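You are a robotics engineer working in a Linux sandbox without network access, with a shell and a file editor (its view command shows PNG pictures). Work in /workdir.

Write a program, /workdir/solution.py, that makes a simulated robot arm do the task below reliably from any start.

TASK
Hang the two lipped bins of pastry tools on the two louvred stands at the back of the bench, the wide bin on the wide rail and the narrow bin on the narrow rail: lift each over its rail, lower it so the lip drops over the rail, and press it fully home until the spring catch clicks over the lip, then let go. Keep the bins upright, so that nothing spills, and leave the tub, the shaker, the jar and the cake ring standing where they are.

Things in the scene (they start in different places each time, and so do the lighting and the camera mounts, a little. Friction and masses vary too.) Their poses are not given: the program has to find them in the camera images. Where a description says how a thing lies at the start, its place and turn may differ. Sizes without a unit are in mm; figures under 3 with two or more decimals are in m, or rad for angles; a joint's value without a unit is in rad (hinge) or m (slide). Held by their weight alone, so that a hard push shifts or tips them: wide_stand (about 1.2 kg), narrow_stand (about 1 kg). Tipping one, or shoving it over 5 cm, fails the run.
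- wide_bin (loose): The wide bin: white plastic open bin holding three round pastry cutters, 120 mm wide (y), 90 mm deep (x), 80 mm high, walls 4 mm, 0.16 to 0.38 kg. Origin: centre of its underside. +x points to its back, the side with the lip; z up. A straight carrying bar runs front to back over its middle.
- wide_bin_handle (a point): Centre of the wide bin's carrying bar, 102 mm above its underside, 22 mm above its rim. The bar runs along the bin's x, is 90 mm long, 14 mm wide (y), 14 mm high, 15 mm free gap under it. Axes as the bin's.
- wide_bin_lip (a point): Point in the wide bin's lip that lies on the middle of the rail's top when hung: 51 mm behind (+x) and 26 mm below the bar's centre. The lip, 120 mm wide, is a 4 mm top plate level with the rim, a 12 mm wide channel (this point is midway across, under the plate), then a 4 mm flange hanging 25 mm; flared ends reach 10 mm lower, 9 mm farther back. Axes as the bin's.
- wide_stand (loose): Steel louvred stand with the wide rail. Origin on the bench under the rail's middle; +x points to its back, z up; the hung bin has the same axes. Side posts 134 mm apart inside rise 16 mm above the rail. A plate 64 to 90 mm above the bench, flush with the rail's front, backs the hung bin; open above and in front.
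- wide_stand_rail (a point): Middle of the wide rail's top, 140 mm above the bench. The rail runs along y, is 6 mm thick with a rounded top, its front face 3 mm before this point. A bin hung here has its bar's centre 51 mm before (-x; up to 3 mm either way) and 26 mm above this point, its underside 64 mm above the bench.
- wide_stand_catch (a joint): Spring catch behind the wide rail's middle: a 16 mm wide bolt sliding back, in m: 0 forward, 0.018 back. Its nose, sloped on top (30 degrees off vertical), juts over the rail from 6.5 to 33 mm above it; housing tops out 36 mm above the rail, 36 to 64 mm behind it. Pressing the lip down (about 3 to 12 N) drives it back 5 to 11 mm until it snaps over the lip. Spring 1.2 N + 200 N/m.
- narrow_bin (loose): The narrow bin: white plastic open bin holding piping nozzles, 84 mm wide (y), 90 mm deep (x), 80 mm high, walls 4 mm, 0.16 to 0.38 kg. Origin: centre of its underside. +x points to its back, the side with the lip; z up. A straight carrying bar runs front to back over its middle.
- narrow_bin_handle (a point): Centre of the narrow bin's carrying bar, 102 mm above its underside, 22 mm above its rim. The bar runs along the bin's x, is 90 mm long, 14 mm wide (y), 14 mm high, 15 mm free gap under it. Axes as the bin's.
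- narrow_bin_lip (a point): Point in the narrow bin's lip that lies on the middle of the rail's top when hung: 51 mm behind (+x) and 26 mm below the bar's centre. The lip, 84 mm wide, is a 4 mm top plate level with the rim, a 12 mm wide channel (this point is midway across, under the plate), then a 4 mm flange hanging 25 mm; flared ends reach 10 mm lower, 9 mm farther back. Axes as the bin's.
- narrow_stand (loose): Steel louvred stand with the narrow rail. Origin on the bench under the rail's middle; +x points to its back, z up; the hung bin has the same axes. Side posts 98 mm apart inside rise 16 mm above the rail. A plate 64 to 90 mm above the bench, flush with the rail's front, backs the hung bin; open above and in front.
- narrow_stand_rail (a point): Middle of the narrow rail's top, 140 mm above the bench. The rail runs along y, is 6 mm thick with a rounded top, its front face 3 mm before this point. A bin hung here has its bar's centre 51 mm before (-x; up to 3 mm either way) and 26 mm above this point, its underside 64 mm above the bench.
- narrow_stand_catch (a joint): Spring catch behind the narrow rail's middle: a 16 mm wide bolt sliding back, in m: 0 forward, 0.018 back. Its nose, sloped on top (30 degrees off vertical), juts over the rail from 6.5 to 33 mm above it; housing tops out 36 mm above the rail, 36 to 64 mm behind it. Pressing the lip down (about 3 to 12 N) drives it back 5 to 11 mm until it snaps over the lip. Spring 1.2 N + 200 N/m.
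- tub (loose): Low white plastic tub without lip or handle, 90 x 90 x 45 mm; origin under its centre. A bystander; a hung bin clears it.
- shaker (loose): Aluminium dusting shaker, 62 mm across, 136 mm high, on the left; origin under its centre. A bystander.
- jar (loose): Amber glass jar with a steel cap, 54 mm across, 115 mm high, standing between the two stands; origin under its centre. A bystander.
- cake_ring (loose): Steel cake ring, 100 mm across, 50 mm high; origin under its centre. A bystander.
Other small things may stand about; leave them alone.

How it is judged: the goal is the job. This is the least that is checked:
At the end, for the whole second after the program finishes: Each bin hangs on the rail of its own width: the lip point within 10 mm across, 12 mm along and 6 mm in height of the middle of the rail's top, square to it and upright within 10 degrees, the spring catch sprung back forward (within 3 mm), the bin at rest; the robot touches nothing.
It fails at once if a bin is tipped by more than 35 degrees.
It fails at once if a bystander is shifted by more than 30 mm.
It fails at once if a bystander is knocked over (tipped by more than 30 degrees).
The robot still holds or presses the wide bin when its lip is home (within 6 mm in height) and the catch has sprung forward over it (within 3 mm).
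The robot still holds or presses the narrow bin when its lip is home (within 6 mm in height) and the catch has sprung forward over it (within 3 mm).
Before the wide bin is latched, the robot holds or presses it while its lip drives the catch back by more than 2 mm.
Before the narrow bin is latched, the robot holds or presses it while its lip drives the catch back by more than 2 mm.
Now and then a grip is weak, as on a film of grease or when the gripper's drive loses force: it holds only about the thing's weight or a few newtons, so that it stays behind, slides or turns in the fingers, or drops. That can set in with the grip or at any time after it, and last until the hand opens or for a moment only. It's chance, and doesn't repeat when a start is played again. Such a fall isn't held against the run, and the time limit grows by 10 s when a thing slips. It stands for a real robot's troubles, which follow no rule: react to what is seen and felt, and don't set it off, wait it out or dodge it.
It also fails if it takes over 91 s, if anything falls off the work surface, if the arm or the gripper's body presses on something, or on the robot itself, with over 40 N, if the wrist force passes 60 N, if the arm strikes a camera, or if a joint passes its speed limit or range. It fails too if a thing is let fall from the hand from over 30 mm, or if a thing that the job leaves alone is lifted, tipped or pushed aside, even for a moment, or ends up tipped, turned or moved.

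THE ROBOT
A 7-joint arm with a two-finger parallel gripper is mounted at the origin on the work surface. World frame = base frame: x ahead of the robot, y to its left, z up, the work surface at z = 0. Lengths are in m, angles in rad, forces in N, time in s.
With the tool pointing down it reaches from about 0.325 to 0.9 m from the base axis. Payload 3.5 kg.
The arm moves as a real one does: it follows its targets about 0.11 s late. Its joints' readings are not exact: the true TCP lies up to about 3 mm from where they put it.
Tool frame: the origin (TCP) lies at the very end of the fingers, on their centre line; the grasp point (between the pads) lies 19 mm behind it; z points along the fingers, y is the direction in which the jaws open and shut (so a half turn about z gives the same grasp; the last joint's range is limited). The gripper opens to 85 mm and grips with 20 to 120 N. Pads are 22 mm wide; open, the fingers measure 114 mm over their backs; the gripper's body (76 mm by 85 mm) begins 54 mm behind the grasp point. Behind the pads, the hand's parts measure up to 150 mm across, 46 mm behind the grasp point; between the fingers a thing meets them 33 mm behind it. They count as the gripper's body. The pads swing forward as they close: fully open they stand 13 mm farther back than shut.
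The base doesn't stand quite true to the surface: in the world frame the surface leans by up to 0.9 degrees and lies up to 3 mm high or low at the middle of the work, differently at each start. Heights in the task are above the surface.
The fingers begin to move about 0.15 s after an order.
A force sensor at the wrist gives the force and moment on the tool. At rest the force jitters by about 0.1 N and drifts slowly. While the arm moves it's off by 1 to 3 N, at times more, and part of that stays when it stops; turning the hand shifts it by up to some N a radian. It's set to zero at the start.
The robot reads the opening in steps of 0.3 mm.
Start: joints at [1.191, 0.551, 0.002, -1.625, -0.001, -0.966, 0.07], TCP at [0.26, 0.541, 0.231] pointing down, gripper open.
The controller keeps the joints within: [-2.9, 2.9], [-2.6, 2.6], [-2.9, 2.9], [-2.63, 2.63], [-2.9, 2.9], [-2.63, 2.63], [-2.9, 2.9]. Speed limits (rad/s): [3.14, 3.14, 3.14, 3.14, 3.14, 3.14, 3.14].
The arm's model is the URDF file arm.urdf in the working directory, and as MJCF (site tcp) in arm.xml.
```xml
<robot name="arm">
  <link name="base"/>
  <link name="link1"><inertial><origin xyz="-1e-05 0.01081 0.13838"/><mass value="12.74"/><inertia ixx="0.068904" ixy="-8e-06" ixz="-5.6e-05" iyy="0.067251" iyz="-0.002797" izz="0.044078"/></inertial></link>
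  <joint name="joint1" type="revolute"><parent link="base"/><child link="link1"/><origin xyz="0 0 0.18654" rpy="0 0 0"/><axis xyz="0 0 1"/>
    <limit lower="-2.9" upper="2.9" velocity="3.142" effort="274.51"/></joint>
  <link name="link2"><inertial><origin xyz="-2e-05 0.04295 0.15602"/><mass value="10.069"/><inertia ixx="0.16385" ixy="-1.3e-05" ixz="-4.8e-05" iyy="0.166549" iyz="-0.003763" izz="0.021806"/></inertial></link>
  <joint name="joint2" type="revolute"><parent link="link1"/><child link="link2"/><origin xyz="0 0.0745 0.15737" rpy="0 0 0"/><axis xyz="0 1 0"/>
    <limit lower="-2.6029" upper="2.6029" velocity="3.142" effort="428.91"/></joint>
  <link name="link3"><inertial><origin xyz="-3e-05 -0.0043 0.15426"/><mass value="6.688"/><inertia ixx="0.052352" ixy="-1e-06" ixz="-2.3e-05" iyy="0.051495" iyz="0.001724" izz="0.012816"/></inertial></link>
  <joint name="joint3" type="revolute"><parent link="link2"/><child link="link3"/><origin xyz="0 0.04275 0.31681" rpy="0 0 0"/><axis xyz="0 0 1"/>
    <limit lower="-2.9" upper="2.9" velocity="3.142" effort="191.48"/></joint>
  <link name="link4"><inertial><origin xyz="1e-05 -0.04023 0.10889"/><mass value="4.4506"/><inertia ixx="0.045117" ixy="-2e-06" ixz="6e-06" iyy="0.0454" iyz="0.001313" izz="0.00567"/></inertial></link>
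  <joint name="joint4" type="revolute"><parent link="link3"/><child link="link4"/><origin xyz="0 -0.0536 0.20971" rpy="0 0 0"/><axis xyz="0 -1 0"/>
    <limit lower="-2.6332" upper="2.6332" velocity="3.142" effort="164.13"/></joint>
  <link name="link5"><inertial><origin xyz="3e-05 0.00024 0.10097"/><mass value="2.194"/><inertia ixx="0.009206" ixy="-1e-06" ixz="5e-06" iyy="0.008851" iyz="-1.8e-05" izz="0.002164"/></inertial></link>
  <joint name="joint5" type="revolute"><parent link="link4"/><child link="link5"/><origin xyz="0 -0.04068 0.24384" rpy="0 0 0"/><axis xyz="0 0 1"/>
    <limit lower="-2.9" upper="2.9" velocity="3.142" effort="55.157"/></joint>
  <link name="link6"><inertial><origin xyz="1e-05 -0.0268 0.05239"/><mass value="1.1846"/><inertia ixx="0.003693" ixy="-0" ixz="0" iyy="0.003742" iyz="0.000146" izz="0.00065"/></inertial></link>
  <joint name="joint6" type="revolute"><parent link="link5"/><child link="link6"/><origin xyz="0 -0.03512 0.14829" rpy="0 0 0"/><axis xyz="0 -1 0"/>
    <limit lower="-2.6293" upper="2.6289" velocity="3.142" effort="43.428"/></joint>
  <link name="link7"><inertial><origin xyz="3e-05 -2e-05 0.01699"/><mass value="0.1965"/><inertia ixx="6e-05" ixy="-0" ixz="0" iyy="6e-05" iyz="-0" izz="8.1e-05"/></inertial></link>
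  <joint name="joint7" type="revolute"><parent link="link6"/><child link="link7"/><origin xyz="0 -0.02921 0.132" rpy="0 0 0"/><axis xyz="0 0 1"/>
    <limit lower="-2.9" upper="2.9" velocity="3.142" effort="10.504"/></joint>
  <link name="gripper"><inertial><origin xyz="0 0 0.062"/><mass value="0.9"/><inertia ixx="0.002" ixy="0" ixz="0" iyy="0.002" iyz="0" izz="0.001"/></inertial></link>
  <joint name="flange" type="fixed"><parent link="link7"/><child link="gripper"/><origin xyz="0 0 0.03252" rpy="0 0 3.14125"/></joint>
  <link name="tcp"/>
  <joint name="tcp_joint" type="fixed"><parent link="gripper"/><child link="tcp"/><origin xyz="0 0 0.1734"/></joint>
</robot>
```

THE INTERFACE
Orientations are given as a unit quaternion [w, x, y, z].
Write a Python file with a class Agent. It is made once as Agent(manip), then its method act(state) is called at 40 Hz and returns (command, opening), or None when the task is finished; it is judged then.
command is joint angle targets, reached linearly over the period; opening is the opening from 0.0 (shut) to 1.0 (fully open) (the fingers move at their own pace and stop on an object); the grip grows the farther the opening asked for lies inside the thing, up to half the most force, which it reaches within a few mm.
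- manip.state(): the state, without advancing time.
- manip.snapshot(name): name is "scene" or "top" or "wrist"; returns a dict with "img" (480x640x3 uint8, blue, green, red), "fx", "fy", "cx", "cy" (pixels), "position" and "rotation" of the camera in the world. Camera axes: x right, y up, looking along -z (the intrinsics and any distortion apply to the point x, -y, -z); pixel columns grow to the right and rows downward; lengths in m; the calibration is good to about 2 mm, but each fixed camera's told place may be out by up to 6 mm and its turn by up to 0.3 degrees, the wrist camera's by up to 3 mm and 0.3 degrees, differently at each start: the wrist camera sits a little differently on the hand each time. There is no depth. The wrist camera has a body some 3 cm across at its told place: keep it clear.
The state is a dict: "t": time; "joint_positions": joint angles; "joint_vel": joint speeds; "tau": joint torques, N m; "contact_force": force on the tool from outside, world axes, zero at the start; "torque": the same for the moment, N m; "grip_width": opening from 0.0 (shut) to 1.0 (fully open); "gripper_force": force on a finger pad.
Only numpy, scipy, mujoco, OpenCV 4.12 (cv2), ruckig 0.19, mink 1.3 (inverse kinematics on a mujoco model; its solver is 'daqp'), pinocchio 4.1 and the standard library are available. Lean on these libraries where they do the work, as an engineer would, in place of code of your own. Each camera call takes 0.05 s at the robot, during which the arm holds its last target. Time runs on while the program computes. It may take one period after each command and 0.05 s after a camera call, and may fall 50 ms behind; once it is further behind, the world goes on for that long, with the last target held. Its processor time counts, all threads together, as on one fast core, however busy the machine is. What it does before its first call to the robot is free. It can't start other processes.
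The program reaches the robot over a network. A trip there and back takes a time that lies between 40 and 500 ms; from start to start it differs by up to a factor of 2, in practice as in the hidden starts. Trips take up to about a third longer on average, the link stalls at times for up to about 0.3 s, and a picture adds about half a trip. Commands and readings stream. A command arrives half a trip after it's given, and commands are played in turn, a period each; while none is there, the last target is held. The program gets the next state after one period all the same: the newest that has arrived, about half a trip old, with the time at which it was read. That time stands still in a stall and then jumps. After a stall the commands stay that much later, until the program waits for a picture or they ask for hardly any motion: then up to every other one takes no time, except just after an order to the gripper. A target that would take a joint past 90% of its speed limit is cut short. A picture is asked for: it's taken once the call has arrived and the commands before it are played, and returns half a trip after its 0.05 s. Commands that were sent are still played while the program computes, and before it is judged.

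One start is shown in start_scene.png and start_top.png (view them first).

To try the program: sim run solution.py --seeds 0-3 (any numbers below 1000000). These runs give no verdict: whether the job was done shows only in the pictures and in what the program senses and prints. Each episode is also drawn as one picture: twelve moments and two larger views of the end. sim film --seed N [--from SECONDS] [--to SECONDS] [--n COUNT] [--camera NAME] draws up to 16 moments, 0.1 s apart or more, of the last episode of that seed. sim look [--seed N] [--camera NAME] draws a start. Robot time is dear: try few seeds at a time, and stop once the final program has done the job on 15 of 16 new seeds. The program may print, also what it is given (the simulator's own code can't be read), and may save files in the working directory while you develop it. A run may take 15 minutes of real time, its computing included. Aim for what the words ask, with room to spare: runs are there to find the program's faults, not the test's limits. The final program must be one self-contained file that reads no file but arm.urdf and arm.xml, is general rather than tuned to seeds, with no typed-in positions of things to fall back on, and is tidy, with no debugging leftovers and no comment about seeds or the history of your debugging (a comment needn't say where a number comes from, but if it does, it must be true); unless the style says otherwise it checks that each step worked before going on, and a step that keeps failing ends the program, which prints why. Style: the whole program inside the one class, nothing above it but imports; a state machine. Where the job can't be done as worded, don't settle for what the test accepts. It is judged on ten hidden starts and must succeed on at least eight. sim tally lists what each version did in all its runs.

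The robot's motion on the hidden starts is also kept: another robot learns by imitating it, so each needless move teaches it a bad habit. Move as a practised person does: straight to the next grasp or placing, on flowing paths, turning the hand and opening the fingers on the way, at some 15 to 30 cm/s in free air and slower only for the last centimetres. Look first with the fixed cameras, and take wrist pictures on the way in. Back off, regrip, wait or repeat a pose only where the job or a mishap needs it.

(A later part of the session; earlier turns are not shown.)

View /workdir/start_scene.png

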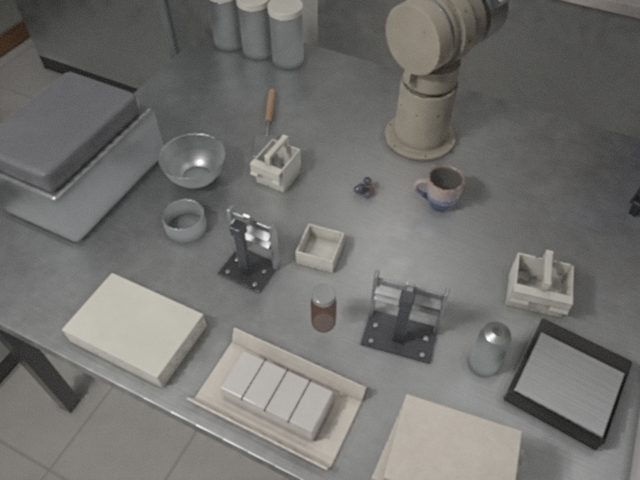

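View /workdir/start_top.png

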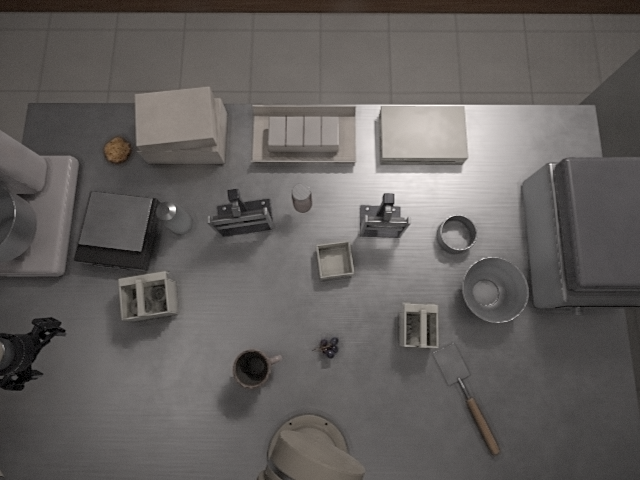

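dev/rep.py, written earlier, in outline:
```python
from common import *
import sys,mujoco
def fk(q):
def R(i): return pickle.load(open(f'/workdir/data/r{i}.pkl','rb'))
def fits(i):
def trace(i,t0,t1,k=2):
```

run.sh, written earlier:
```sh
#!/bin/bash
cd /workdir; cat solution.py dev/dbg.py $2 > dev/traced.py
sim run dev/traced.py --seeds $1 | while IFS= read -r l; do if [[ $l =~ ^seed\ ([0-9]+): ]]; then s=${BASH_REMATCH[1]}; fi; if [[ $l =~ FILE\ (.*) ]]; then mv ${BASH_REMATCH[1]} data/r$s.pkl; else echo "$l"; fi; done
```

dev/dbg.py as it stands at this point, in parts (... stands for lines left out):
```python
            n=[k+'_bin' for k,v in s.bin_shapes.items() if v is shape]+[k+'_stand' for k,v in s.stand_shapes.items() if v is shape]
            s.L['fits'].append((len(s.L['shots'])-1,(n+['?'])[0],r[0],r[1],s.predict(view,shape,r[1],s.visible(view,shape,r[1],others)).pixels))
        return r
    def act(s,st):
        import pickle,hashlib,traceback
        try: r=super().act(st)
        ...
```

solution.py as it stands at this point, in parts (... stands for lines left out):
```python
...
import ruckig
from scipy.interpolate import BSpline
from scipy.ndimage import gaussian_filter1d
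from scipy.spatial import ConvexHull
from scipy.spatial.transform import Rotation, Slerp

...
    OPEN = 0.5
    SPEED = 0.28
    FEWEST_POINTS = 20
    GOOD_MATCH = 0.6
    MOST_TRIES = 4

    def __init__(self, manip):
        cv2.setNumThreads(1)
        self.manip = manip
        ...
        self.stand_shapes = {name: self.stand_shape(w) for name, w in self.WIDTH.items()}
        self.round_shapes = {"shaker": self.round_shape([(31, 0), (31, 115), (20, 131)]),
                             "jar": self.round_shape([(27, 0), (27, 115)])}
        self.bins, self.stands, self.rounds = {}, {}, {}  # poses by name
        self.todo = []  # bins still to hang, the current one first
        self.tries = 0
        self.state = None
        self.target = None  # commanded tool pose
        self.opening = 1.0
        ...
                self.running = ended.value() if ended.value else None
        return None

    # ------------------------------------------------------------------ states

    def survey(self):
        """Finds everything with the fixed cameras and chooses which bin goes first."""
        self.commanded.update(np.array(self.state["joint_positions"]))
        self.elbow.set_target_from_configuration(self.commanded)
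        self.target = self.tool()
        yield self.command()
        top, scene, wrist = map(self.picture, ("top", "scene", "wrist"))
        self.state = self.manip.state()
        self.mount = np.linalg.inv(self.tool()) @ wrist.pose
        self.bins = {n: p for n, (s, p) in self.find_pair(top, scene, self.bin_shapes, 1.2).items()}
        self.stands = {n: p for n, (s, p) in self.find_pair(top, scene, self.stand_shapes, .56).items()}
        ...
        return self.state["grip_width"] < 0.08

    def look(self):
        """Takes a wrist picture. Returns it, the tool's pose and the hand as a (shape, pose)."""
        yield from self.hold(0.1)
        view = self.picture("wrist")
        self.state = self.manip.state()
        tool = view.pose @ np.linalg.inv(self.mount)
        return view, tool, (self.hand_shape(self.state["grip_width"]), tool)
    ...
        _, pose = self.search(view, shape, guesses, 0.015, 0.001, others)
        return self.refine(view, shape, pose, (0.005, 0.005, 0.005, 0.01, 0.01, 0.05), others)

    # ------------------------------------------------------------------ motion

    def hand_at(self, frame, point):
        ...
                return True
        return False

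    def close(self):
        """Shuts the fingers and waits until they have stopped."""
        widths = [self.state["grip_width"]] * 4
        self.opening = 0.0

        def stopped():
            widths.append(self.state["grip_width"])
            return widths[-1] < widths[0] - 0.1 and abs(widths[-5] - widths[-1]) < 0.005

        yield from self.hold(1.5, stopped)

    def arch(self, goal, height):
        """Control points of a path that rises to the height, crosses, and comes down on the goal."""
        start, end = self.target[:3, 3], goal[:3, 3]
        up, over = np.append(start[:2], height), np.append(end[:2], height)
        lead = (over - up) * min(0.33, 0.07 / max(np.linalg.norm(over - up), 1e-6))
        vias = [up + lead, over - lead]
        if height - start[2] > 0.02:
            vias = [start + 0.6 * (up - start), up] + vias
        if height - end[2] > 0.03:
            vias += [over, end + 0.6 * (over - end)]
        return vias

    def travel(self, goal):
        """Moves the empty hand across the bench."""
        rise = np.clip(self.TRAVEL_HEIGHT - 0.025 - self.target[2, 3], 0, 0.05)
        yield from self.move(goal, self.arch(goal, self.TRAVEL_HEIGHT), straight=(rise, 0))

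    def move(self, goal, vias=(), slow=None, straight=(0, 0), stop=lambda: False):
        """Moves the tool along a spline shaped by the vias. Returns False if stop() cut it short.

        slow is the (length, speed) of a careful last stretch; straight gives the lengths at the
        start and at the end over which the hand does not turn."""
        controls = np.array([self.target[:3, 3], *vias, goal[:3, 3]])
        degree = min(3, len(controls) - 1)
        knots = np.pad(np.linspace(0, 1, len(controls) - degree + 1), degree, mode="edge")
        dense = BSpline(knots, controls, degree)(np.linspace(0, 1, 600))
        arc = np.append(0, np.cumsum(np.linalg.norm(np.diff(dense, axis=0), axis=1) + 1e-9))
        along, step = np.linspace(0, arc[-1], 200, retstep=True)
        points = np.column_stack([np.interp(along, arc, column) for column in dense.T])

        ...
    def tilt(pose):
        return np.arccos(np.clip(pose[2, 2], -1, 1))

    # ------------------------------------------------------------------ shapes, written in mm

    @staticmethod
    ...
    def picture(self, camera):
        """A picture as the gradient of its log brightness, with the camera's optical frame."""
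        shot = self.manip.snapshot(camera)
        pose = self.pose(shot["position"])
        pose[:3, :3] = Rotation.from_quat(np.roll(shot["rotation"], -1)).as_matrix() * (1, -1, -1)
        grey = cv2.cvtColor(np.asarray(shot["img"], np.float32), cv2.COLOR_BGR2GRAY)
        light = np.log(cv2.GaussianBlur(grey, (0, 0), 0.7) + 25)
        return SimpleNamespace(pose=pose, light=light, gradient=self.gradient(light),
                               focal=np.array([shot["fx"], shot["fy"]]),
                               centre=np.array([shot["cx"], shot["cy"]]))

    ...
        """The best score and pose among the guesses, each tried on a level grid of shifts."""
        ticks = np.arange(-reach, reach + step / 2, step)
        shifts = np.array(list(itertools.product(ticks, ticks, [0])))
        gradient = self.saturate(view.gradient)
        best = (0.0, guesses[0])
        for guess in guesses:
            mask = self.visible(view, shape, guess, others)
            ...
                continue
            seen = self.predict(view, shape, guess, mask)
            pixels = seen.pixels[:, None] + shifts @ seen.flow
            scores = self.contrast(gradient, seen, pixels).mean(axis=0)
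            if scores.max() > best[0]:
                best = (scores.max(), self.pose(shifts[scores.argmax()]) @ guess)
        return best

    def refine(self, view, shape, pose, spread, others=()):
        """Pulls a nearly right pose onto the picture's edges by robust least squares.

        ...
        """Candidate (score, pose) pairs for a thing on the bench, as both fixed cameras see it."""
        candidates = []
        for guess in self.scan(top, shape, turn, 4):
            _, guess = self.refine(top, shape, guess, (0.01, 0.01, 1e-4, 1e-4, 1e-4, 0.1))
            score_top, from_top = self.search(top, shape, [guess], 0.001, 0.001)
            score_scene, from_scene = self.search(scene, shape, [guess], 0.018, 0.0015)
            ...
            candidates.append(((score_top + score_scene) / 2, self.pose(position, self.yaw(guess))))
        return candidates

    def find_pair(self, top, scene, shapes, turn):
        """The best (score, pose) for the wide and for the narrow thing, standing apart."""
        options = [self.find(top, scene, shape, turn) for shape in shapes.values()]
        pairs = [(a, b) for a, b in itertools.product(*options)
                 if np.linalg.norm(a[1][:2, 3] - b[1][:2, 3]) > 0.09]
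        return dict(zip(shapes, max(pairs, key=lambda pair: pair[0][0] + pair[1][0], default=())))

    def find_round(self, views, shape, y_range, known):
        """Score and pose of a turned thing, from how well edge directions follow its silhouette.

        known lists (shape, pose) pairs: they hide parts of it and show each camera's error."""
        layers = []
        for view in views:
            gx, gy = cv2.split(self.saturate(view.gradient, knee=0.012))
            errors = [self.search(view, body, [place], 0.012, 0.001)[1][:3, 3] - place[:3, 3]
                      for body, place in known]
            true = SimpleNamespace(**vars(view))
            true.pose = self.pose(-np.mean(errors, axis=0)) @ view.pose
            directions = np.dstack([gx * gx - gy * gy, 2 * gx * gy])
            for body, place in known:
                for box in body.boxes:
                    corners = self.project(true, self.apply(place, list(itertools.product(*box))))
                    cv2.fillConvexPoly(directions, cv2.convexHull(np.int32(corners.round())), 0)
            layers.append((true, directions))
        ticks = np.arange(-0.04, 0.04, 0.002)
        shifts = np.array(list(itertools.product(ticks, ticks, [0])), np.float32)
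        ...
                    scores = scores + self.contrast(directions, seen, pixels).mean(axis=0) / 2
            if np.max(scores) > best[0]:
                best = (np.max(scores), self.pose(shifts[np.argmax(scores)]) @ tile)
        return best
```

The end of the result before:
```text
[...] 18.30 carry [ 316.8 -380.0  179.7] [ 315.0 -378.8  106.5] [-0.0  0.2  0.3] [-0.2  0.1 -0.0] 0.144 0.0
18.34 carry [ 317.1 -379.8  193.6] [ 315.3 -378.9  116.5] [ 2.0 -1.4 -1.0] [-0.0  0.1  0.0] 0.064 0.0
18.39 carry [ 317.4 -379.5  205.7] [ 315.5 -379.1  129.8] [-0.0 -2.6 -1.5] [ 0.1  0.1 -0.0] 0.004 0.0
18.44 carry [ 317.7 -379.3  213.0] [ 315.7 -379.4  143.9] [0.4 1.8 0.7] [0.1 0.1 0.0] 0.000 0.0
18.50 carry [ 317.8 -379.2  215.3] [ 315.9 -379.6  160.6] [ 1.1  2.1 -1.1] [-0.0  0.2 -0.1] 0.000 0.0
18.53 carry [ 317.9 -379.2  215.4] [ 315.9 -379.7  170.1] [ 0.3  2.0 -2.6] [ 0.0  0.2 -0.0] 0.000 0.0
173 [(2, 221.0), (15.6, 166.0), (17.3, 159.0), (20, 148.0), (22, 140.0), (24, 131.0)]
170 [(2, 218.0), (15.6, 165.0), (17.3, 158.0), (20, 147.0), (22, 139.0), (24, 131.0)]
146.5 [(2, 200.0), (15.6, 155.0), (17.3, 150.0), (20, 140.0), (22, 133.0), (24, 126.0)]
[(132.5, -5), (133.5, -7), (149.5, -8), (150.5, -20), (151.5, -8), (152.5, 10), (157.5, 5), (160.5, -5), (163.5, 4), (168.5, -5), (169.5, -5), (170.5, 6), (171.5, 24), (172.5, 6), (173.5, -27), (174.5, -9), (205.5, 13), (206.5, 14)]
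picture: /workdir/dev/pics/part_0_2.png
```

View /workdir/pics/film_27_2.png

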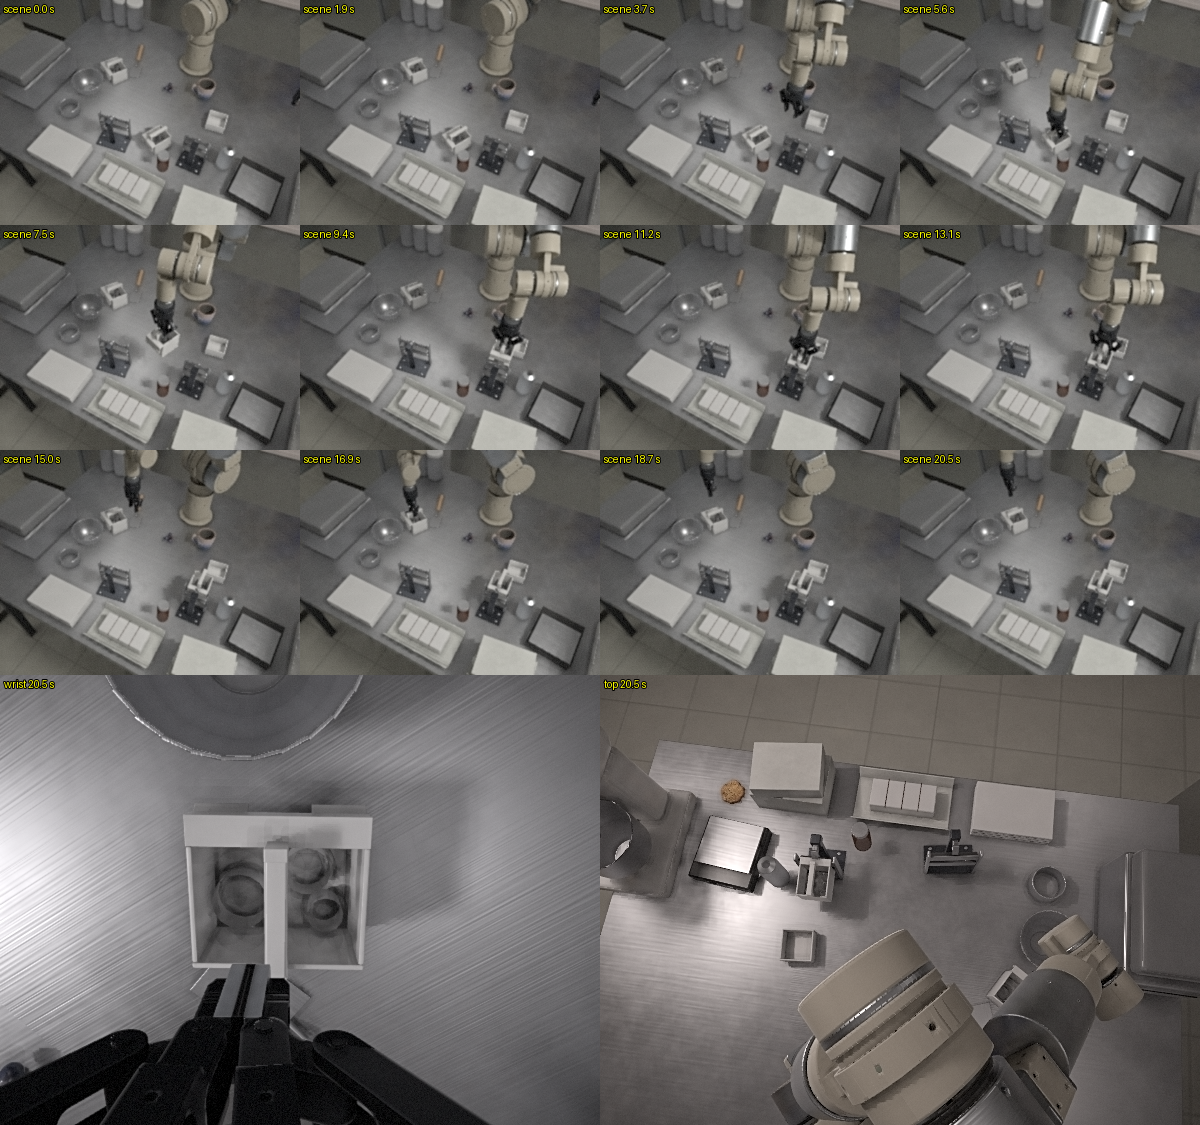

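```bash
cd /workdir/dev; cat > ctl.py <<'E'
    # ------------------------------------------------------------------ states: the job

    def survey(self):
        """Finds everything with the fixed cameras and chooses which bin goes first."""
        self.commanded.update(np.array(self.state["joint_positions"]))
        self.elbow.set_target_from_configuration(self.commanded)
        self.target = self.tool()
        yield self.command()
        top, scene, wrist = map(self.picture, ("top", "scene", "wrist"))
        self.mount = np.linalg.inv(self.tool()) @ wrist.pose
        self.bins = self.find_pair(top, scene, self.bin_shapes, turn=1.2)
        self.stands = self.find_pair(top, scene, self.stand_shapes, turn=0.56)
        if not (self.bins and self.stands):
            return self.retry(self.survey, "cannot find both bins and both stands")
        known = [(self.bin_shapes[name], self.bins[name]) for name in self.WIDTH]
        known += [(self.stand_shapes[name], self.stands[name]) for name in self.WIDTH]
        right, left = sorted(stand[1, 3] for stand in self.stands.values())
        for name, y_range in (("shaker", (0.1, 0.55)), ("jar", (right, left + 0.04))):
            self.rounds[name] = self.find_round((top, scene), self.round_shapes[name], y_range,
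                                                known)
        self.todo = list(min(itertools.permutations(self.WIDTH), key=self.order_cost))
        return self.next_bin()

    def approach(self):
        """Moves over the bin, opening the fingers on the way, and measures it from close by."""
        name = self.todo[0]
        self.opening = self.OPEN
        yield from self.travel(self.hand_at(self.levelled(self.bins[name]), self.PEEK))
        view, _, hand = yield from self.look()
        pose = self.locate_loose(view, self.bins[name], hand)
        if pose is None:
            return self.retry(self.recover, f"the {name} bin is not where it was seen")
        self.bins[name] = pose
        return self.grasp

    def grasp(self):
        name = self.todo[0]
        pose = self.bins[name]
        goal = self.hand_at(pose, self.GRASP)
        drop = max(self.target[2, 3] - goal[2, 3], 0)
        arrived = yield from self.move(goal, [goal[:3, 3] + 0.55 * drop * pose[:3, 2]],
                                       slow=(0.01, 0.08), straight=(0, 0.03), stop=self.bumped)
        if arrived:
            yield from self.close()
        if not 0.1 < self.state["grip_width"] < 0.22:
            return self.retry(self.recover, f"missed the {name} bin's bar")
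        self.held = np.linalg.inv(goal) @ pose
        return self.press if self.hooked(pose) else self.carry

    def carry(self):
        """Lifts the bin and carries it level to just before and above its rail."""
        name = self.todo[0]
        start = self.target[2, 3]

        def slipping():
            return self.empty() or (self.weak() and self.target[2, 3] < start + 0.04)

        arrived = yield from self.convey(self.stands[name] @ self.pose(self.HOVER), stop=slipping)
        if self.empty():
            return self.retry(self.recover, f"the {name} bin slipped out of the fingers")
        if not arrived:
            return self.retry(self.put_back, f"the grip on the {name} bin is weak")
        return self.align

    def align(self):
        """Measures lip and stand in one picture, so that the camera's own error cancels."""
        name = self.todo[0]
        view, tool, hand = yield from self.look()
        pose = self.locate_held(view, tool, hand)
        if self.empty():
            return self.retry(self.recover, f"the {name} bin slipped out of the fingers")
        if pose is None:
            return self.retry(self.put_back, f"cannot make out the {name} bin in the hand")
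        self.held = np.linalg.inv(tool) @ pose
        slide, turn = self.slip()
        if self.weak() or slide > 0.012 or turn > 0.07:
            return self.retry(self.put_back, f"the {name} bin is loose in the fingers")
        stand = self.locate(view, self.stand_shapes[name], self.stands[name],
                            [hand, (self.bin_shapes[name], pose)])
        if stand is None:
            return self.retry(self.put_back, f"cannot make out the {name} stand")
        self.stands[name] = stand
        return self.press

    def press(self):
        """Lowers the lip over the rail and presses until the rail pushes back.

        The lip enters a little forward, so that its flared ends hold the rail before the catch
        can push the stand away."""
        stand = self.stands[self.todo[0]]
        height = self.lip_offset(self.target @ self.held)[2]

        def hand(x, z):
            return stand @ self.pose(np.add(self.HUNG, (x, 0, z))) @ np.linalg.inv(self.held)

        def seated():
            return self.state["contact_force"][2] > self.SEATING_FORCE

        entry = [(self.ENTRY, z) for z in (0.09, 0.07, 0.05, 0.035, 0.028)]
        entry += [(self.HOME, z) for z in (0.022, 0.015)]
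        vias = [hand(x, z)[:3, 3] for x, z in entry if z < height]
        arrived = yield from self.move(hand(self.HOME, -0.0015), vias, slow=(0.038, 0.045),
                                       straight=(0, 0.055),
                                       stop=lambda: self.bumped() or self.empty())
        if arrived and not (yield from self.hold(0.35, seated)):
            yield from self.move(hand(self.HOME, -0.005), slow=(0.01, 0.005), stop=seated)
        return self.check_latch

    def check_latch(self):
        """Still pressing, looks whether the lip is home and the catch forward over it."""
        name = self.todo[0]
        view, tool, hand = yield from self.look()
        pose = self.locate_held(view, tool, hand)
        if self.empty():
            return self.retry(self.recover, f"the {name} bin slipped out of the fingers")
        if pose is None:
            return self.retry(self.check_latch, f"cannot make out the {name} bin at its rail")
        self.held = np.linalg.inv(tool) @ pose
        stand = self.locate(view, self.stand_shapes[name], self.stands[name],
                            [hand, (self.bin_shapes[name], pose)])
        if stand is not None:
            self.stands[name] = stand
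        if not self.hooked(pose):
            return self.retry(self.put_back, f"the {name} bin's lip did not go over the rail")
        if self.lip_offset(pose)[2] < 0.0025 and self.catch_travel(view) < 0.003:
            return self.release
        return self.retry(self.regrip, f"the catch has not closed over the {name} bin")

    def release(self):
        if not (yield from self.open()):
            return self.retry(self.release, "the fingers do not open")
        name = self.todo.pop(0)
        self.bins[name] = self.stands[name] @ self.pose(self.HUNG)
        self.tries = 0
        print(f"The {name} bin is hung and latched.")
        return self.next_bin()

    def withdraw(self):
        """Lifts the open hand clear of the last bin."""
        if self.target[2, 3] < self.TRAVEL_HEIGHT - 0.01:
            rise = self.TRAVEL_HEIGHT - self.target[2, 3]
            yield from self.move(self.pose((0, 0, rise)) @ self.target)
            yield from self.hold(0.1)

    # ------------------------------------------------------------------ states: mishaps

    def make_room(self):
        """Eases the stand aside by its catch housing when a bystander is where the bin must go."""
        name = self.todo[0]
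        shape = self.stand_shapes[name]
        self.opening = self.OPEN + 0.15
        yield from self.travel(self.hand_at(self.stands[name], self.STAND_PEEK))
        view, _, hand = yield from self.look()
        stand = self.locate(view, shape, self.stands[name], [hand])
        if stand is None:
            return self.retry(self.make_room, f"cannot make out the {name} stand")
        correction = self.pose(stand[:3, 3] - self.stands[name][:3, 3])
        self.rounds = {key: correction @ pose for key, pose in self.rounds.items()}
        self.stands[name] = stand
        place = self.roomy_place(name)
        self.eased.add(name)
        if place is None:
            return self.next_bin()
        print(f"A bystander is where the {name} bin must hang: easing its stand aside.")
        grip, goal = self.hand_at(stand, self.HOUSING), self.hand_at(place, self.HOUSING)
        vias = [grip[:3, 3] + (0, 0, rise) for rise in (0.07, 0.04)]
        if (yield from self.move(grip, vias, slow=(0.01, 0.08), stop=self.bumped)):
            yield from self.close()
            vias = [end[:3, 3] + (0, 0, 0.005) for end in (grip, grip, goal, goal)]
            yield from self.move(goal, vias, slow=(0.1, 0.03), straight=(0.005, 0.005),
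                                 stop=self.bumped)
            yield from self.hold(0.1)
            yield from self.open(self.OPEN + 0.15)
        view, _, hand = yield from self.look()
        moved = self.locate(view, shape, place, [hand])
        if moved is None:
            moved = self.locate_widely(view, shape, place, [hand], (0.01, 0.01, 0.6, 0.003), 0.04)
        if moved is None:
            print(f"Stopping: lost sight of the {name} stand.")
            return self.withdraw
        self.stands[name] = moved
        return self.next_bin()

    def put_back(self):
        """Stands the bin down where it came from, to grip it afresh."""
        place = self.bins[self.todo[0]]
        yield from self.convey(place, slow=(0.02, 0.06), stop=lambda: self.bumped() or self.empty())
        if self.empty():
            return self.recover
        if (self.target @ self.held)[2, 3] > place[2, 3] + 0.025:
            return self.retry(self.put_back, "bumped into something while putting the bin back")
        return self.regrip

    def regrip(self):
        """Opens the fingers round a bin that stands on the bench or hangs on its rail."""
        yield from self.open()
        view, tool, hand = yield from self.look()
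        pose = self.locate_loose(view, tool @ self.held, hand)
        if pose is None:
            return self.recover
        self.bins[self.todo[0]] = pose
        return self.grasp

    def recover(self):
        """Looks for a lost bin: first under the hand, then all over the bench."""
        name = self.todo[0]
        shape = self.bin_shapes[name]
        yield from self.open()
        if self.target[2, 3] < self.PEEK[2] - 0.02:
            yield from self.move(self.pose((0, 0, self.PEEK[2] - self.target[2, 3])) @ self.target)
        wrist, tool, hand = yield from self.look()
        for guess in (self.bins[name], self.stands[name] @ self.pose(self.HUNG)):
            if np.linalg.norm(guess[:2, 3] - tool[:2, 3]) < 0.04:
                pose = self.locate(wrist, shape, guess, [hand])
                if pose is not None:
                    self.bins[name] = pose
                    return self.grasp
        views = [(wrist, [hand]), (self.picture("scene"), []), (self.picture("top"), [])]
        pose = self.find_fallen(views, name)
        below = self.pose((*tool[:2, 3], 0.02), self.yaw(tool))
        self.bins[name] = below if pose is None else pose
        return self.approach

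    def retry(self, state, reason):
        """The state that deals with a failed step, or None once steps have failed too often."""
        self.tries += 1
        if self.tries > self.MOST_RETRIES:
            print(f"Stopping: {reason}.")
            return None
        print(f"Trying again: {reason}.")
        return state

    # ------------------------------------------------------------------ planning

    def next_bin(self):
        """Puts the next bin that can be hung first, and returns the state that starts on it."""
        for name in self.todo:
            free = self.room(name, self.stands[name]) > 0.003
            if free or (name not in self.eased and self.roomy_place(name) is not None):
                self.todo = [name] + [other for other in self.todo if other != name]
                return self.approach if free else self.make_room
        for name in self.todo:
            print(f"Stopping: the {name} bin cannot be hung without disturbing a bystander.")
        return self.withdraw

    def order_cost(self, order):
        """Length of the empty moves, plus a penalty if the first bin would crowd the second."""
        first, second = order
        hung = self.stands[first] @ self.pose(self.HUNG)
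        length = (np.linalg.norm(self.bins[first][:2, 3] - self.target[:2, 3])
                  + np.linalg.norm(self.bins[second][:2, 3] - hung[:2, 3]))
        waiting = self.apply(self.bins[second], self.bin_shapes[second].bold.points)
        return length + 50 * max(0.025 - self.gaps(self.bin_shapes[first], hung, waiting).min(), 0)

    def gaps(self, shape, pose, points):
        """Level distances of points from the shape's main box, negative inside it."""
        local = self.apply(np.linalg.inv(pose), points)[:, :2]
        outside = np.maximum(shape.boxes[0, :2, 0] - local, local - shape.boxes[0, :2, 1])
        return np.linalg.norm(np.maximum(outside, 0), axis=1) + np.minimum(outside.max(axis=1), 0)

    def bystander_gap(self, shape, pose):
        centres = [self.rounds[name][:3, 3] for name in self.RADIUS]
        return (self.gaps(shape, pose, centres) - list(self.RADIUS.values())).min()

    def room(self, name, stand):
        """How far from the tall bystanders the bin passes when lowered onto a stand at this pose."""
        entering = stand @ self.pose((self.HUNG[0] + self.ENTRY, 0, 0))
        return self.bystander_gap(self.bin_shapes[name], entering)

    def roomy_place(self, name):
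        """The nearest pose of the stand that leaves its bin room, or None if that is too far."""
        shape, stand = self.stand_shapes[name], self.stands[name]
        corners = np.array(list(itertools.product(*shape.boxes[0])))
        things = [self.apply(pose, self.bin_shapes[key].bold.points)
                  for key, pose in self.bins.items()]
        things += [self.apply(pose, self.stand_shapes[key].bold.points)
                   for key, pose in self.stands.items() if key != name]
        staying = np.vstack([points for key, points in zip([*self.bins, None], things)
                             if key != name])
        things = np.vstack(things)
        ticks = np.arange(-0.039, 0.04, 0.003)
        best, least = None, np.inf
        for x, y, yaw in itertools.product(ticks, ticks, np.arange(-0.48, 0.49, 0.06)):
            shift = self.pose((x, y, 0), yaw)
            moves = self.apply(shift, corners) - corners
            farthest = np.linalg.norm(moves, axis=1).max()
            cost = farthest + 0.5 * max(moves[:, 0].max(), 0)  # little space behind the stands
            place = stand @ shift
            if (farthest < self.MOST_EASING and cost < least and self.room(name, place) > 0.009
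                    and self.bystander_gap(shape, place) > 0.008
                    and self.gaps(shape, place, things).min() > 0.015
                    and self.gaps(self.bin_shapes[name], place @ self.pose(self.HUNG),
                                  staying).min() > 0.015):
                best, least = place, cost
        return best

    def carrying_height(self, start, end):
        """Height of the bin's underside on a straight carry: higher if it crosses a stand."""
        name = self.todo[0]
        tall = [self.apply(pose, self.stand_shapes[key].bold.points)
                for key, pose in self.stands.items()]
        tall += [self.apply(pose, self.bin_shapes[key].bold.points)
                 for key, pose in self.bins.items() if key not in self.todo]
        tall = np.vstack(tall)
        route = np.linspace([*start[:3, 3], self.yaw(start)], [*end[:3, 3], self.yaw(end)], 40)
        gap = min(self.gaps(self.bin_shapes[name], self.pose(step[:3], step[3]), tall).min()
                  for step in route)
        return self.HOVER[2] if gap > 0.015 else self.OVER_STANDS

    # ------------------------------------------------------------------ sensing

    def tool(self):
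        self.measured.update(np.array(self.state["joint_positions"]))
        return self.measured.get_transform_frame_to_world("tcp", "site").as_matrix()

    def empty(self):
        return self.state["grip_width"] < 0.08

    def weak(self):
        return self.state["gripper_force"] < self.FIRM_GRIP

    def bumped(self):
        return np.linalg.norm(self.state["contact_force"]) > self.MOST_FORCE

    def slip(self):
        """How far the bar has slid and the bin has turned in the fingers."""
        bar = self.apply(self.held, self.BAR)
        gripped = np.linalg.inv(self.hand_at(np.eye(4), self.GRASP))
        return (np.linalg.norm(bar - self.apply(gripped, self.BAR)),
                self.tilt(np.linalg.inv(gripped) @ self.held))

    def lip_offset(self, pose):
        """Where the lip of the current bin at this pose is from its rail, in the stand's axes."""
        return self.apply(np.linalg.inv(self.stands[self.todo[0]]) @ pose, self.LIP) - self.RAIL

    def hooked(self, pose):
        return np.all(np.abs(self.lip_offset(pose)) < (0.009, 0.012, 0.027))

    def look(self):
        """Takes a wrist picture. Returns it, the tool's pose and the hand as a (shape, pose)."""
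        yield from self.hold(0.075)
        view = self.picture("wrist")
        tool = view.pose @ np.linalg.inv(self.mount)
        return view, tool, (self.hand_shape(self.state["grip_width"]), tool)

    def locate(self, view, shape, guess, others):
        """The pose of a thing that is within some 15 mm of the guess, or None."""
        guesses = [guess @ self.pose((0, 0, z), yaw)
                   for z in (-0.005, 0, 0.005) for yaw in np.linspace(-0.05, 0.05, 5)]
        _, pose = self.search(view, shape, guesses, 0.015, 0.001, others)
        share, pose = self.refine(view, shape, pose, (0.005,) * 3 + (0.015, 0.015, 0.05), others)
        return pose if share > self.GOOD_MATCH else None

    def locate_widely(self, view, shape, guess, others, leeway, reach):
        """As locate, but slower; leeway is that of roll, pitch, yaw (about the bar) and height."""
        def attempt(change):
            turned = self.pose(np.add(self.BAR, (0, 0, change[3])))
            turned[:3, :3] = Rotation.from_euler("xyz", change[:3]).as_matrix()
            trial = guess @ turned @ self.pose(np.negative(self.BAR))
            return self.search(blurred, shape, [trial], reach, 0.002, others)

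        blurred = SimpleNamespace(**vars(view))
        blurred.edges = self.saturate(cv2.GaussianBlur(view.gradient, (0, 0), 2), knee=0.012)
        best = differential_evolution(lambda change: -attempt(change)[0], [(-x, x) for x in leeway],
                                      popsize=10, maxiter=12, polish=False, seed=0)
        pose = attempt(best.x)[1]
        for _ in range(2):
            share, pose = self.refine(view, shape, pose, (0.01,) * 3 + (0.1,) * 3, others)
        return pose if share > self.GOOD_MATCH else None

    def locate_held(self, view, tool, hand):
        """The gripped bin, which may have slid or pitched between the pads."""
        if self.empty():
            return None
        known = (view, self.bin_shapes[self.todo[0]], tool @ self.held, [hand])
        pose = self.locate(*known)
        return self.locate_widely(*known, (0.01, 0.45, 0.01, 0.026), 0.02) if pose is None else pose

    def locate_loose(self, view, guess, hand):
        """The bin at rest, which after a fall may lean on something."""
        known = (view, self.bin_shapes[self.todo[0]], guess, [hand])
        pose = self.locate(*known)
        return self.locate_widely(*known, (0.45, 0.45, 0.45, 0.03), 0.05) if pose is None else pose

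    def catch_travel(self, view):
        """How far back the current stand's catch is, from the edges of its nose."""
        stand = self.stands[self.todo[0]]
        seen = self.predict(view, self.nose_shape, stand, slice(None))
        travels = np.arange(-0.002, 0.013, 0.0002)
        pixels = seen.pixels[:, None] + np.outer(travels, stand[:3, 0]) @ seen.flow
        strength = cv2.dilate(self.contrast(view.edges, seen, pixels), np.ones((1, 7)))
        return travels[strength.mean(axis=0).argmax()]

E
python - <<'E'
s=open('../solution.py').read()
a=s.index("    # ------------------------------------------------------------------ states");b=s.index("    # ------------------------------------------------------------------ motion")
s=s[:a]+open('ctl.py').read()+s[b:]
def rep(a,b):
    global s
    assert s.count(a)==1,a
    s=s.replace(a,b)
def between(a,b,t):
    global s
    i=s.index(a);j=s.index(b,i);s=s[:i]+t+s[j:]
rep("from scipy.spatial import","from scipy.optimize import differential_evolution\nfrom scipy.spatial import")
between("    ROUND =","    def __init__",'''    RADIUS = {"shaker": 0.031, "jar": 0.027}  # the bystanders that a hung bin does not clear
    BAR = (0, 0, 0.102)  # in the bin's frame
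    LIP = (0.051, 0, 0.076)  # in the bin's frame
    RAIL = (0, 0, 0.140)  # in the stand's frame
    HUNG = (-0.051, 0, 0.064)  # the hung bin in the stand's frame
    HOVER = (-0.073, 0, 0.160)  # from here the wrist camera sees both lip and stand
    ENTRY, HOME = -0.005, -0.002  # x of the lip from the rail: going over it, and seated
    GRASP = (0.006, 0, 0.083)  # TCP in the bin's frame, camera on the lip's side
    PEEK = (-0.025, 0, 0.190)  # TCP in the bin's frame for the picture on the way in
    HOUSING = (0.050, 0, 0.150)  # TCP in the stand's frame, gripping the catch housing
    STAND_PEEK = (0, 0, 0.225)  # TCP in the stand's frame for the picture on the way in
    TRAVEL_HEIGHT = 0.215  # of the empty fingers, clear of the stands and a hung bin
    OVER_STANDS = 0.205  # height of a carried bin's underside, clear of the same
    OPEN = 0.5
    SPEED = 0.28
    SEATING_FORCE, MOST_FORCE, FIRM_GRIP = 6.0, 22.0, 35.0
    FEWEST_POINTS = 20  # visible edge points needed for a match
    GOOD_MATCH = 0.6
    MOST_RETRIES = 5  # per bin

''')
rep('''        self.bins, self.stands, self.rounds''','''        self.nose_shape = self.shape([], [((x, -6, z), (x, 6, z), 0) for x, z in
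                                          ((0.6, 146.5), (14, 173), (19.3, 171))], [])
        self.bins, self.stands, self.rounds''')
rep("        self.tries = 0\n        self.state","        self.eased = set()  # stands that have been eased aside\n        self.tries = 0\n        self.state")
between("    def close(self)","    def move(self",'''    def close(self):
        """Shuts the fingers until they grip or meet."""
        self.opening = 0.0
        yield from self.hold(1.2, lambda: not self.weak() or self.empty())

    def open(self, opening=OPEN):
        """Lets go. Returns whether the fingers have parted."""
        self.opening = opening
        return (yield from self.hold(1.2, lambda: self.state["grip_width"] > opening - 0.25))

    def arch(self, goal, height):
        """Control points of a path that rises to the height, crosses, and comes down on the goal."""
        start, end = self.target[:3, 3], goal[:3, 3]
        up = np.append(start[:2], max(height, start[2]))
        over = np.append(end[:2], max(height, end[2]))
        distance = np.linalg.norm(end[:2] - start[:2])
        if distance < 0.01:
            return []
        lead = (over - up) * min(0.33, 0.07 / distance)
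        vias = [up + lead, over - lead]
        if height - start[2] > 0.03:
            vias = [start + 0.6 * (up - start), up] + vias
        if height - end[2] > 0.04:
            vias += [over, end + 0.6 * (over - end)]
        return vias

    def travel(self, goal):
        """Moves the empty hand across the bench."""
        rise = np.clip(self.PEEK[2] - self.target[2, 3], 0, 0.05)
        yield from self.move(goal, self.arch(goal, self.TRAVEL_HEIGHT), straight=(rise, 0))

    def convey(self, place, **options):
        """Carries the bin to a pose, turning it only while it is above its neighbours."""
        start, goal = self.target @ self.held, place @ np.linalg.inv(self.held)
        height = self.carrying_height(start, place) + goal[2, 3] - place[2, 3]
        straight = np.maximum(0.12 - np.array([start[2, 3], place[2, 3]]), 0)
        return (yield from self.move(goal, self.arch(goal, height), straight=straight, **options))

''')
rep('''    # ------------------------------------------------------------------ shapes''','''    def levelled(self, pose):
        """The upright bin pose with the same heading and the bar in the same place."""
        return self.pose(self.apply(pose, self.BAR) - self.BAR, self.yaw(pose))

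    # ------------------------------------------------------------------ shapes''')
rep('''        pose = self.pose(shot["position"])''','''        self.state = self.manip.state()
        pose = self.pose(shot["position"])''')
rep('''        return SimpleNamespace(pose=pose, light=light, gradient=self.gradient(light),
''','''        gradient = self.gradient(light)
        return SimpleNamespace(pose=pose, light=light, gradient=gradient,
                               edges=self.saturate(gradient),
''')
rep("        gradient = self.saturate(view.gradient)\n","")
rep("self.contrast(gradient, seen, pixels).mean","self.contrast(view.edges, seen, pixels).mean")
between("    def find_pair","    def find_round",'''    def find_pair(self, top, scene, shapes, turn):
        """The poses of the wide and the narrow thing by name; empty unless both are found."""
        options = [self.find(top, scene, shape, turn) for shape in shapes.values()]
        pairs = [(a, b) for a, b in itertools.product(*options) if min(a[0], b[0]) > 0.5
                 and np.linalg.norm(a[1][:2, 3] - b[1][:2, 3]) > 0.09]
        best = max(pairs, key=lambda pair: pair[0][0] + pair[1][0], default=())
        return {name: pose for name, (_, pose) in zip(shapes, best)}

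    def find_fallen(self, views, name):
        """The pose of a bin that has landed upright, or None; the arm may hide it in one view."""
        shape = self.bin_shapes[name]
        other = next(pose for key, pose in self.bins.items() if key != name)
        best = (self.GOOD_MATCH, None)
        for view, hiding in views:
            for guess in self.scan(view, shape, 1.6, 4):
                _, guess = self.refine(view, shape, guess, self.ON_BENCH, hiding)
                scores = sorted(self.search(each, shape, [guess], 0.015, 0.001, hides)[0]
                                for each, hides in views)
                score = np.mean(scores[-2:])
                if score > best[0] and np.linalg.norm(guess[:2, 3] - other[:2, 3]) > 0.08:
                    best = (score, guess)
        return best[1]

''')
rep("(0.01, 0.01, 1e-4, 1e-4, 1e-4, 0.1))","self.ON_BENCH)")
rep("    GOOD_MATCH = 0.6\n","    GOOD_MATCH = 0.6\n    ON_BENCH = (0.01, 0.01, 1e-4, 1e-4, 1e-4, 0.1)  # pose uncertainty of a thing standing flat\n")
rep("Score and pose of a turned thing","The pose of a turned thing")
rep("@ tile)\n        return best\n","@ tile)\n        return best[1]\n")
open('../solution.py','w').write(s)
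d=open('dbg.py').read()
d=d.replace("    def act(s,st):","""    def catch_travel(s,v):
        r=super().catch_travel(v);print('catch %.1f'%(r*1e3),'lip',(s.lip_offset(v.pose@np.linalg.inv(s.mount)@s.held)*1e3).round(1),'F',s.state['contact_force'].round(1));return r
    def act(s,st):""")
open('dbg.py','w').write(d)
E
./run.sh 1-5;python -c "
from rep import *
for i in range(1,6): fits(i)
pics(range(1,6),('check_latch',))"
```

```text
seed 1: ran (4.14 s, 1.46 s of it while the program computed)
  peaks (forces smoothed over 0.04 s; joint_speed as a share of its limit): {'wrist_N': 0.15, 'joint_speed': 0.0}
  printed:
    Traceback (most recent call last):
      File "/workdir/dev/traced.py", line 913, in act
        try: r=super().act(st)
               ~~~~~~~~~~~^^^^
      File "/workdir/dev/traced.py", line 74, in act
        return next(self.running)
      File "/workdir/dev/traced.py", line 100, in survey
        return self.next_bin()
               ~~~~~~~~~~~~~^^
      File "/workdir/dev/traced.py", line 317, in next_bin
        if free or (name not in self.eased and self.roomy_place(name) is not None):
                                               ~~~~~~~~~~~~~~~~^^^^^^
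      File "/workdir/dev/traced.py", line 367, in roomy_place
        if (farthest < self.MOST_EASING and cost < least and self.room(name, place) > 0.009
                       ^^^^^^^^^^^^^^^^
    AttributeError: 'Agent' object has no attribute 'MOST_EASING'
    
    survey@0.0
seed 2: ran (33.33 s, 1.87 s of it while the program computed)
  peaks (forces smoothed over 0.04 s; joint_speed as a share of its limit): {'wrist_N': 7.52, 'joint_speed': 0.49}
  printed:
    Trying again: cannot make out the wide stand.
    catch -0.2 lip [-3.9 -0.7 -0.6] F [-1.4  1.4  5.8]
    The wide bin is hung and latched.
    catch -0.2 lip [-3.2 -0.6  1.6] F [-2.9 -0.2  7.3]
    The narrow bin is hung and latched.
    survey@0.0 approach@0.0 grasp@5.8 carry@7.8 align@10.1 put_back@10.2 regrip@13.3 grasp@13.8 carry@14.9 align@17.2 press@17.3 check_latch@19.8 release@19.8 approach@20.5 grasp@22.1 carry@24.0 align@26.0 press@26.1 check_latch@29.8 release@29.9 withdraw@30.5 None@31.4
seed 3: ran (27.09 s, 1.75 s of it while the program computed)
  peaks (forces smoothed over 0.04 s; joint_speed as a share of its limit): {'wrist_N': 14.64, 'joint_speed': 0.22}
  printed:
    catch -0.8 lip [-2.  -1.  -1.1] F [-4.8  2.1 13.4]
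    The wide bin is hung and latched.
    catch -0.8 lip [-3.1 -0.4  1.7] F [-2.6  0.1  6.6]
    The narrow bin is hung and latched.
    survey@0.0 approach@0.0 grasp@4.5 carry@6.3 align@8.2 press@8.3 check_latch@11.8 release@11.8 approach@12.5 grasp@14.5 carry@16.6 align@20.0 press@20.1 check_latch@23.8 release@23.8 withdraw@24.5 None@25.4
seed 4: ran (4.01 s, 1.43 s of it while the program computed)
  peaks (forces smoothed over 0.04 s; joint_speed as a share of its limit): {'wrist_N': 0.15, 'joint_speed': 0.0}
  printed:
    Traceback (most recent call last):
      File "/workdir/dev/traced.py", line 913, in act
        try: r=super().act(st)
               ~~~~~~~~~~~^^^^
      File "/workdir/dev/traced.py", line 74, in act
        return next(self.running)
      File "/workdir/dev/traced.py", line 100, in survey
        return self.next_bin()
               ~~~~~~~~~~~~~^^
      File "/workdir/dev/traced.py", line 317, in next_bin
        if free or (name not in self.eased and self.roomy_place(name) is not None):
                                               ~~~~~~~~~~~~~~~~^^^^^^
      File "/workdir/dev/traced.py", line 367, in roomy_place
        if (farthest < self.MOST_EASING and cost < least and self.room(name, place) > 0.009
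                       ^^^^^^^^^^^^^^^^
    AttributeError: 'Agent' object has no attribute 'MOST_EASING'
    
    survey@0.0
seed 5: ran (24.3 s, 1.6 s of it while the program computed)
  peaks (forces smoothed over 0.04 s; joint_speed as a share of its limit): {'wrist_N': 9.18, 'joint_speed': 0.34}
  printed:
    catch -0.6 lip [-1.2 -1.4  1.1] F [-2.4  1.2  8.5]
    The narrow bin is hung and latched.
    catch -0.2 lip [-0.6 -0.5 -0.7] F [-1.3  0.1  6.5]
    The wide bin is hung and latched.
    survey@0.0 approach@0.0 grasp@4.2 carry@6.2 align@8.1 press@8.1 check_latch@10.5 release@10.6 approach@11.2 grasp@14.0 carry@15.9 align@18.0 press@18.1 check_latch@20.8 release@20.9 withdraw@21.6 None@22.4
seed 1 drawn, picture: /workdir/pics/film_32_1.png
seed 2 drawn, picture: /workdir/pics/film_32_2.png
seed 3 drawn, picture: /workdir/pics/film_32_3.png
seed 4 drawn, picture: /workdir/pics/film_32_4.png
seed 5 drawn, picture: /workdir/pics/film_32_5.png
5 run
2 3 5.8 approach wide_bin 0.95 [ 307.0 -373.7   -4.1] [  0.3  -0.3 -32.6] bar in hand [ 24.3  -9.3 -92.6] [ 0.3 -0.3 -1.1]
2 4 10.2 align wide_bin 0.81 [ 580.6 -156.2  159.4] [-0.0  1.1  8.0] bar in hand [-5.4  1.2 18.8] [-0.1  1.0 -0.2]
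2 4 10.2 align wide_stand 0.60 [ 651.2 -151.1    2.9] [-0.2  0.4  6.7] lip [-19.8   3.5  91.3] [0.2 0.7 1.3]
2 5 13.8 regrip wide_bin 0.75 [ 308.0 -373.8   -4.2] [  0.8  -0.1 -32.5] bar in hand [-4.3  0.7 18.4] [ 0.4  1.3 -0.1]
2 6 17.3 align wide_bin 0.81 [ 581.3 -156.9  160.1] [-0.4  0.7  8.0] bar in hand [-5.7  1.1 19.5] [-0.4  0.6 -0.1]
2 6 17.3 align wide_stand 0.65 [ 652.1 -151.2   -0.8] [ 0.2 -0.1  6.6] lip [-18.8   5.0  96.3] [-0.5  0.7  1.4]
2 7 19.8 check_latch wide_bin 0.78 [ 600.6 -157.3   62.7] [ 0.2 -0.7  6.8] bar in hand [-5.6  1.1 19.8] [-0.4  0.0 -0.0]
2 7 19.8 check_latch wide_stand 0.82 [ 653.2 -150.5   -0.2] [0.0 0.4 6.6] lip [-3.9 -0.7 -0.6] [ 0.2 -1.0  0.2]
2 8 22.1 approach narrow_bin 0.98 [608.6  48.2   1.0] [  0.5  -0.3 -29.2] bar in hand [ 25.1  -4.2 -88.6] [ 0.5 -0.3 -1.2]
2 9 26.1 align narrow_bin 0.78 [512.6 220.4 159.8] [-0.3  1.0  3.6] bar in hand [-5.7  0.9 19.2] [-0.2  0.8 -0.0]
2 9 26.1 align narrow_stand 0.85 [586.7 221.5   6.6] [0.1 0.3 1.1] lip [-23.1   3.5  88.1] [-0.4  0.7  2.4]
2 10 29.9 check_latch narrow_bin 0.74 [535.6 220.3  66.9] [ 0.1 -0.4  1.2] bar in hand [-5.6  0.9 19.5] [-0.2  0.1 -0.0]
2 10 29.9 check_latch narrow_stand 0.80 [589.1 222.4   1.6] [0.2 0.1 1.0] lip [-3.2 -0.6  1.6] [-0.1 -0.5  0.1]
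3 3 4.5 approach wide_bin 0.93 [534.3  30.2  -0.2] [ 0.3 -1.1 -2.3] bar in hand [ 25.4   0.1 -89.0] [ 0.3 -1.1 -0.9]
3 4 8.3 align wide_bin 0.87 [ 572.2 -203.2  160.0] [-0.0  0.7  1.0] bar in hand [-5.9  1.5 19.0] [-0.1  0.7 -0.1]
3 4 8.3 align wide_stand 0.87 [ 645.9 -205.3    2.3] [-0.0 -0.3  1.3] lip [-20.6   3.4  93.2] [ 0.0  1.0 -0.3]
3 5 11.8 check_latch wide_bin 0.81 [ 595.2 -206.6   63.6] [ 0.1 -1.3  1.5] bar in hand [-5.8  1.5 19.2] [ 0.1 -0.3  0.0]
3 5 11.8 check_latch wide_stand 0.80 [ 646.6 -204.4    1.8] [-0.0 -0.1  1.1] lip [-2.0 -1.0 -1.1] [ 0.1 -1.3  0.3]
3 6 14.5 approach narrow_bin 0.93 [ 307.1 -376.5   -5.4] [  0.4  -0.6 -25.3] bar in hand [ 21.3  -1.1 -95.0] [ 0.4 -0.5 -0.7]
3 7 20.1 align narrow_bin 0.87 [535.5 236.3 160.1] [-0.1  0.4 -6.1] bar in hand [-5.9  1.3 19.3] [-0.1  0.4  0.1]
3 7 20.1 align narrow_stand 0.74 [611.2 229.3   6.0] [ 0.1 -0.3 -8.5] lip [-23.4  -1.5  89.8] [-0.2  0.7  2.4]
3 8 23.8 check_latch narrow_bin 0.74 [560.2 236.7  65.9] [ 0.1 -0.8 -8.6] bar in hand [-5.9  1.3 19.6] [-0.1 -0.1 -0.0]
3 8 23.8 check_latch narrow_stand 0.71 [613.9 229.5   1.0] [ 0.3 -0.4 -8.8] lip [-3.1 -0.4  1.7] [-0.2 -0.4  0.2]
5 3 4.2 approach narrow_bin 0.89 [507.8 140.3   1.1] [  0.4  -0.2 -19.9] bar in hand [ 30.4   0.3 -87.9] [ 0.3 -0.2 -0.7]
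5 4 8.1 align narrow_bin 0.78 [ 507.6 -121.8  159.6] [0.1 0.2 1.1] bar in hand [-6.2  1.0 18.0] [ 0.1  0.2 -0.0]
5 4 8.1 align narrow_stand 0.90 [ 584.7 -123.1   -3.3] [0.7 0.2 0.4] lip [-26.5   5.2  98.6] [-0.6  0.0  0.7]
5 5 10.6 check_latch narrow_bin 0.74 [ 533.8 -124.6   62.0] [0.7 0.1 0.4] bar in hand [-5.7  0.5 19.3] [0.1 0.3 0.0]
5 5 10.6 check_latch narrow_stand 0.81 [ 585.1 -122.3   -3.1] [0.6 0.4 0.2] lip [-1.2 -1.4  1.1] [ 0.1 -0.3  0.2]
5 6 14.0 approach wide_bin 0.91 [372.7 376.4   3.8] [ 0.6 -0.9 21.1] bar in hand [ 29.8   0.6 -84.7] [ 0.6 -0.9 -0.8]
5 7 18.1 align wide_bin 0.79 [561.2 164.7 159.9] [ 0.7  0.1 -3.5] bar in hand [-5.9  0.1 18.8] [ 0.7  0.1 -0.2]
5 7 18.1 align wide_stand 0.88 [640.2 160.2   1.6] [ 0.5  0.2 -3.9] lip [-28.9   0.7  94.0] [ 0.2 -0.1  0.5]
5 8 20.9 check_latch wide_bin 0.81 [590.3 163.9  65.3] [ 0.9 -0.7 -3.8] bar in hand [-5.9  0.3 18.8] [ 1.0 -0.7 -0.2]
5 8 20.9 check_latch wide_stand 0.73 [640.1 161.2   2.6] [ 0.5  0.3 -4.0] lip [-0.6 -0.5 -0.7] [ 0.3 -1.0  0.2]
```

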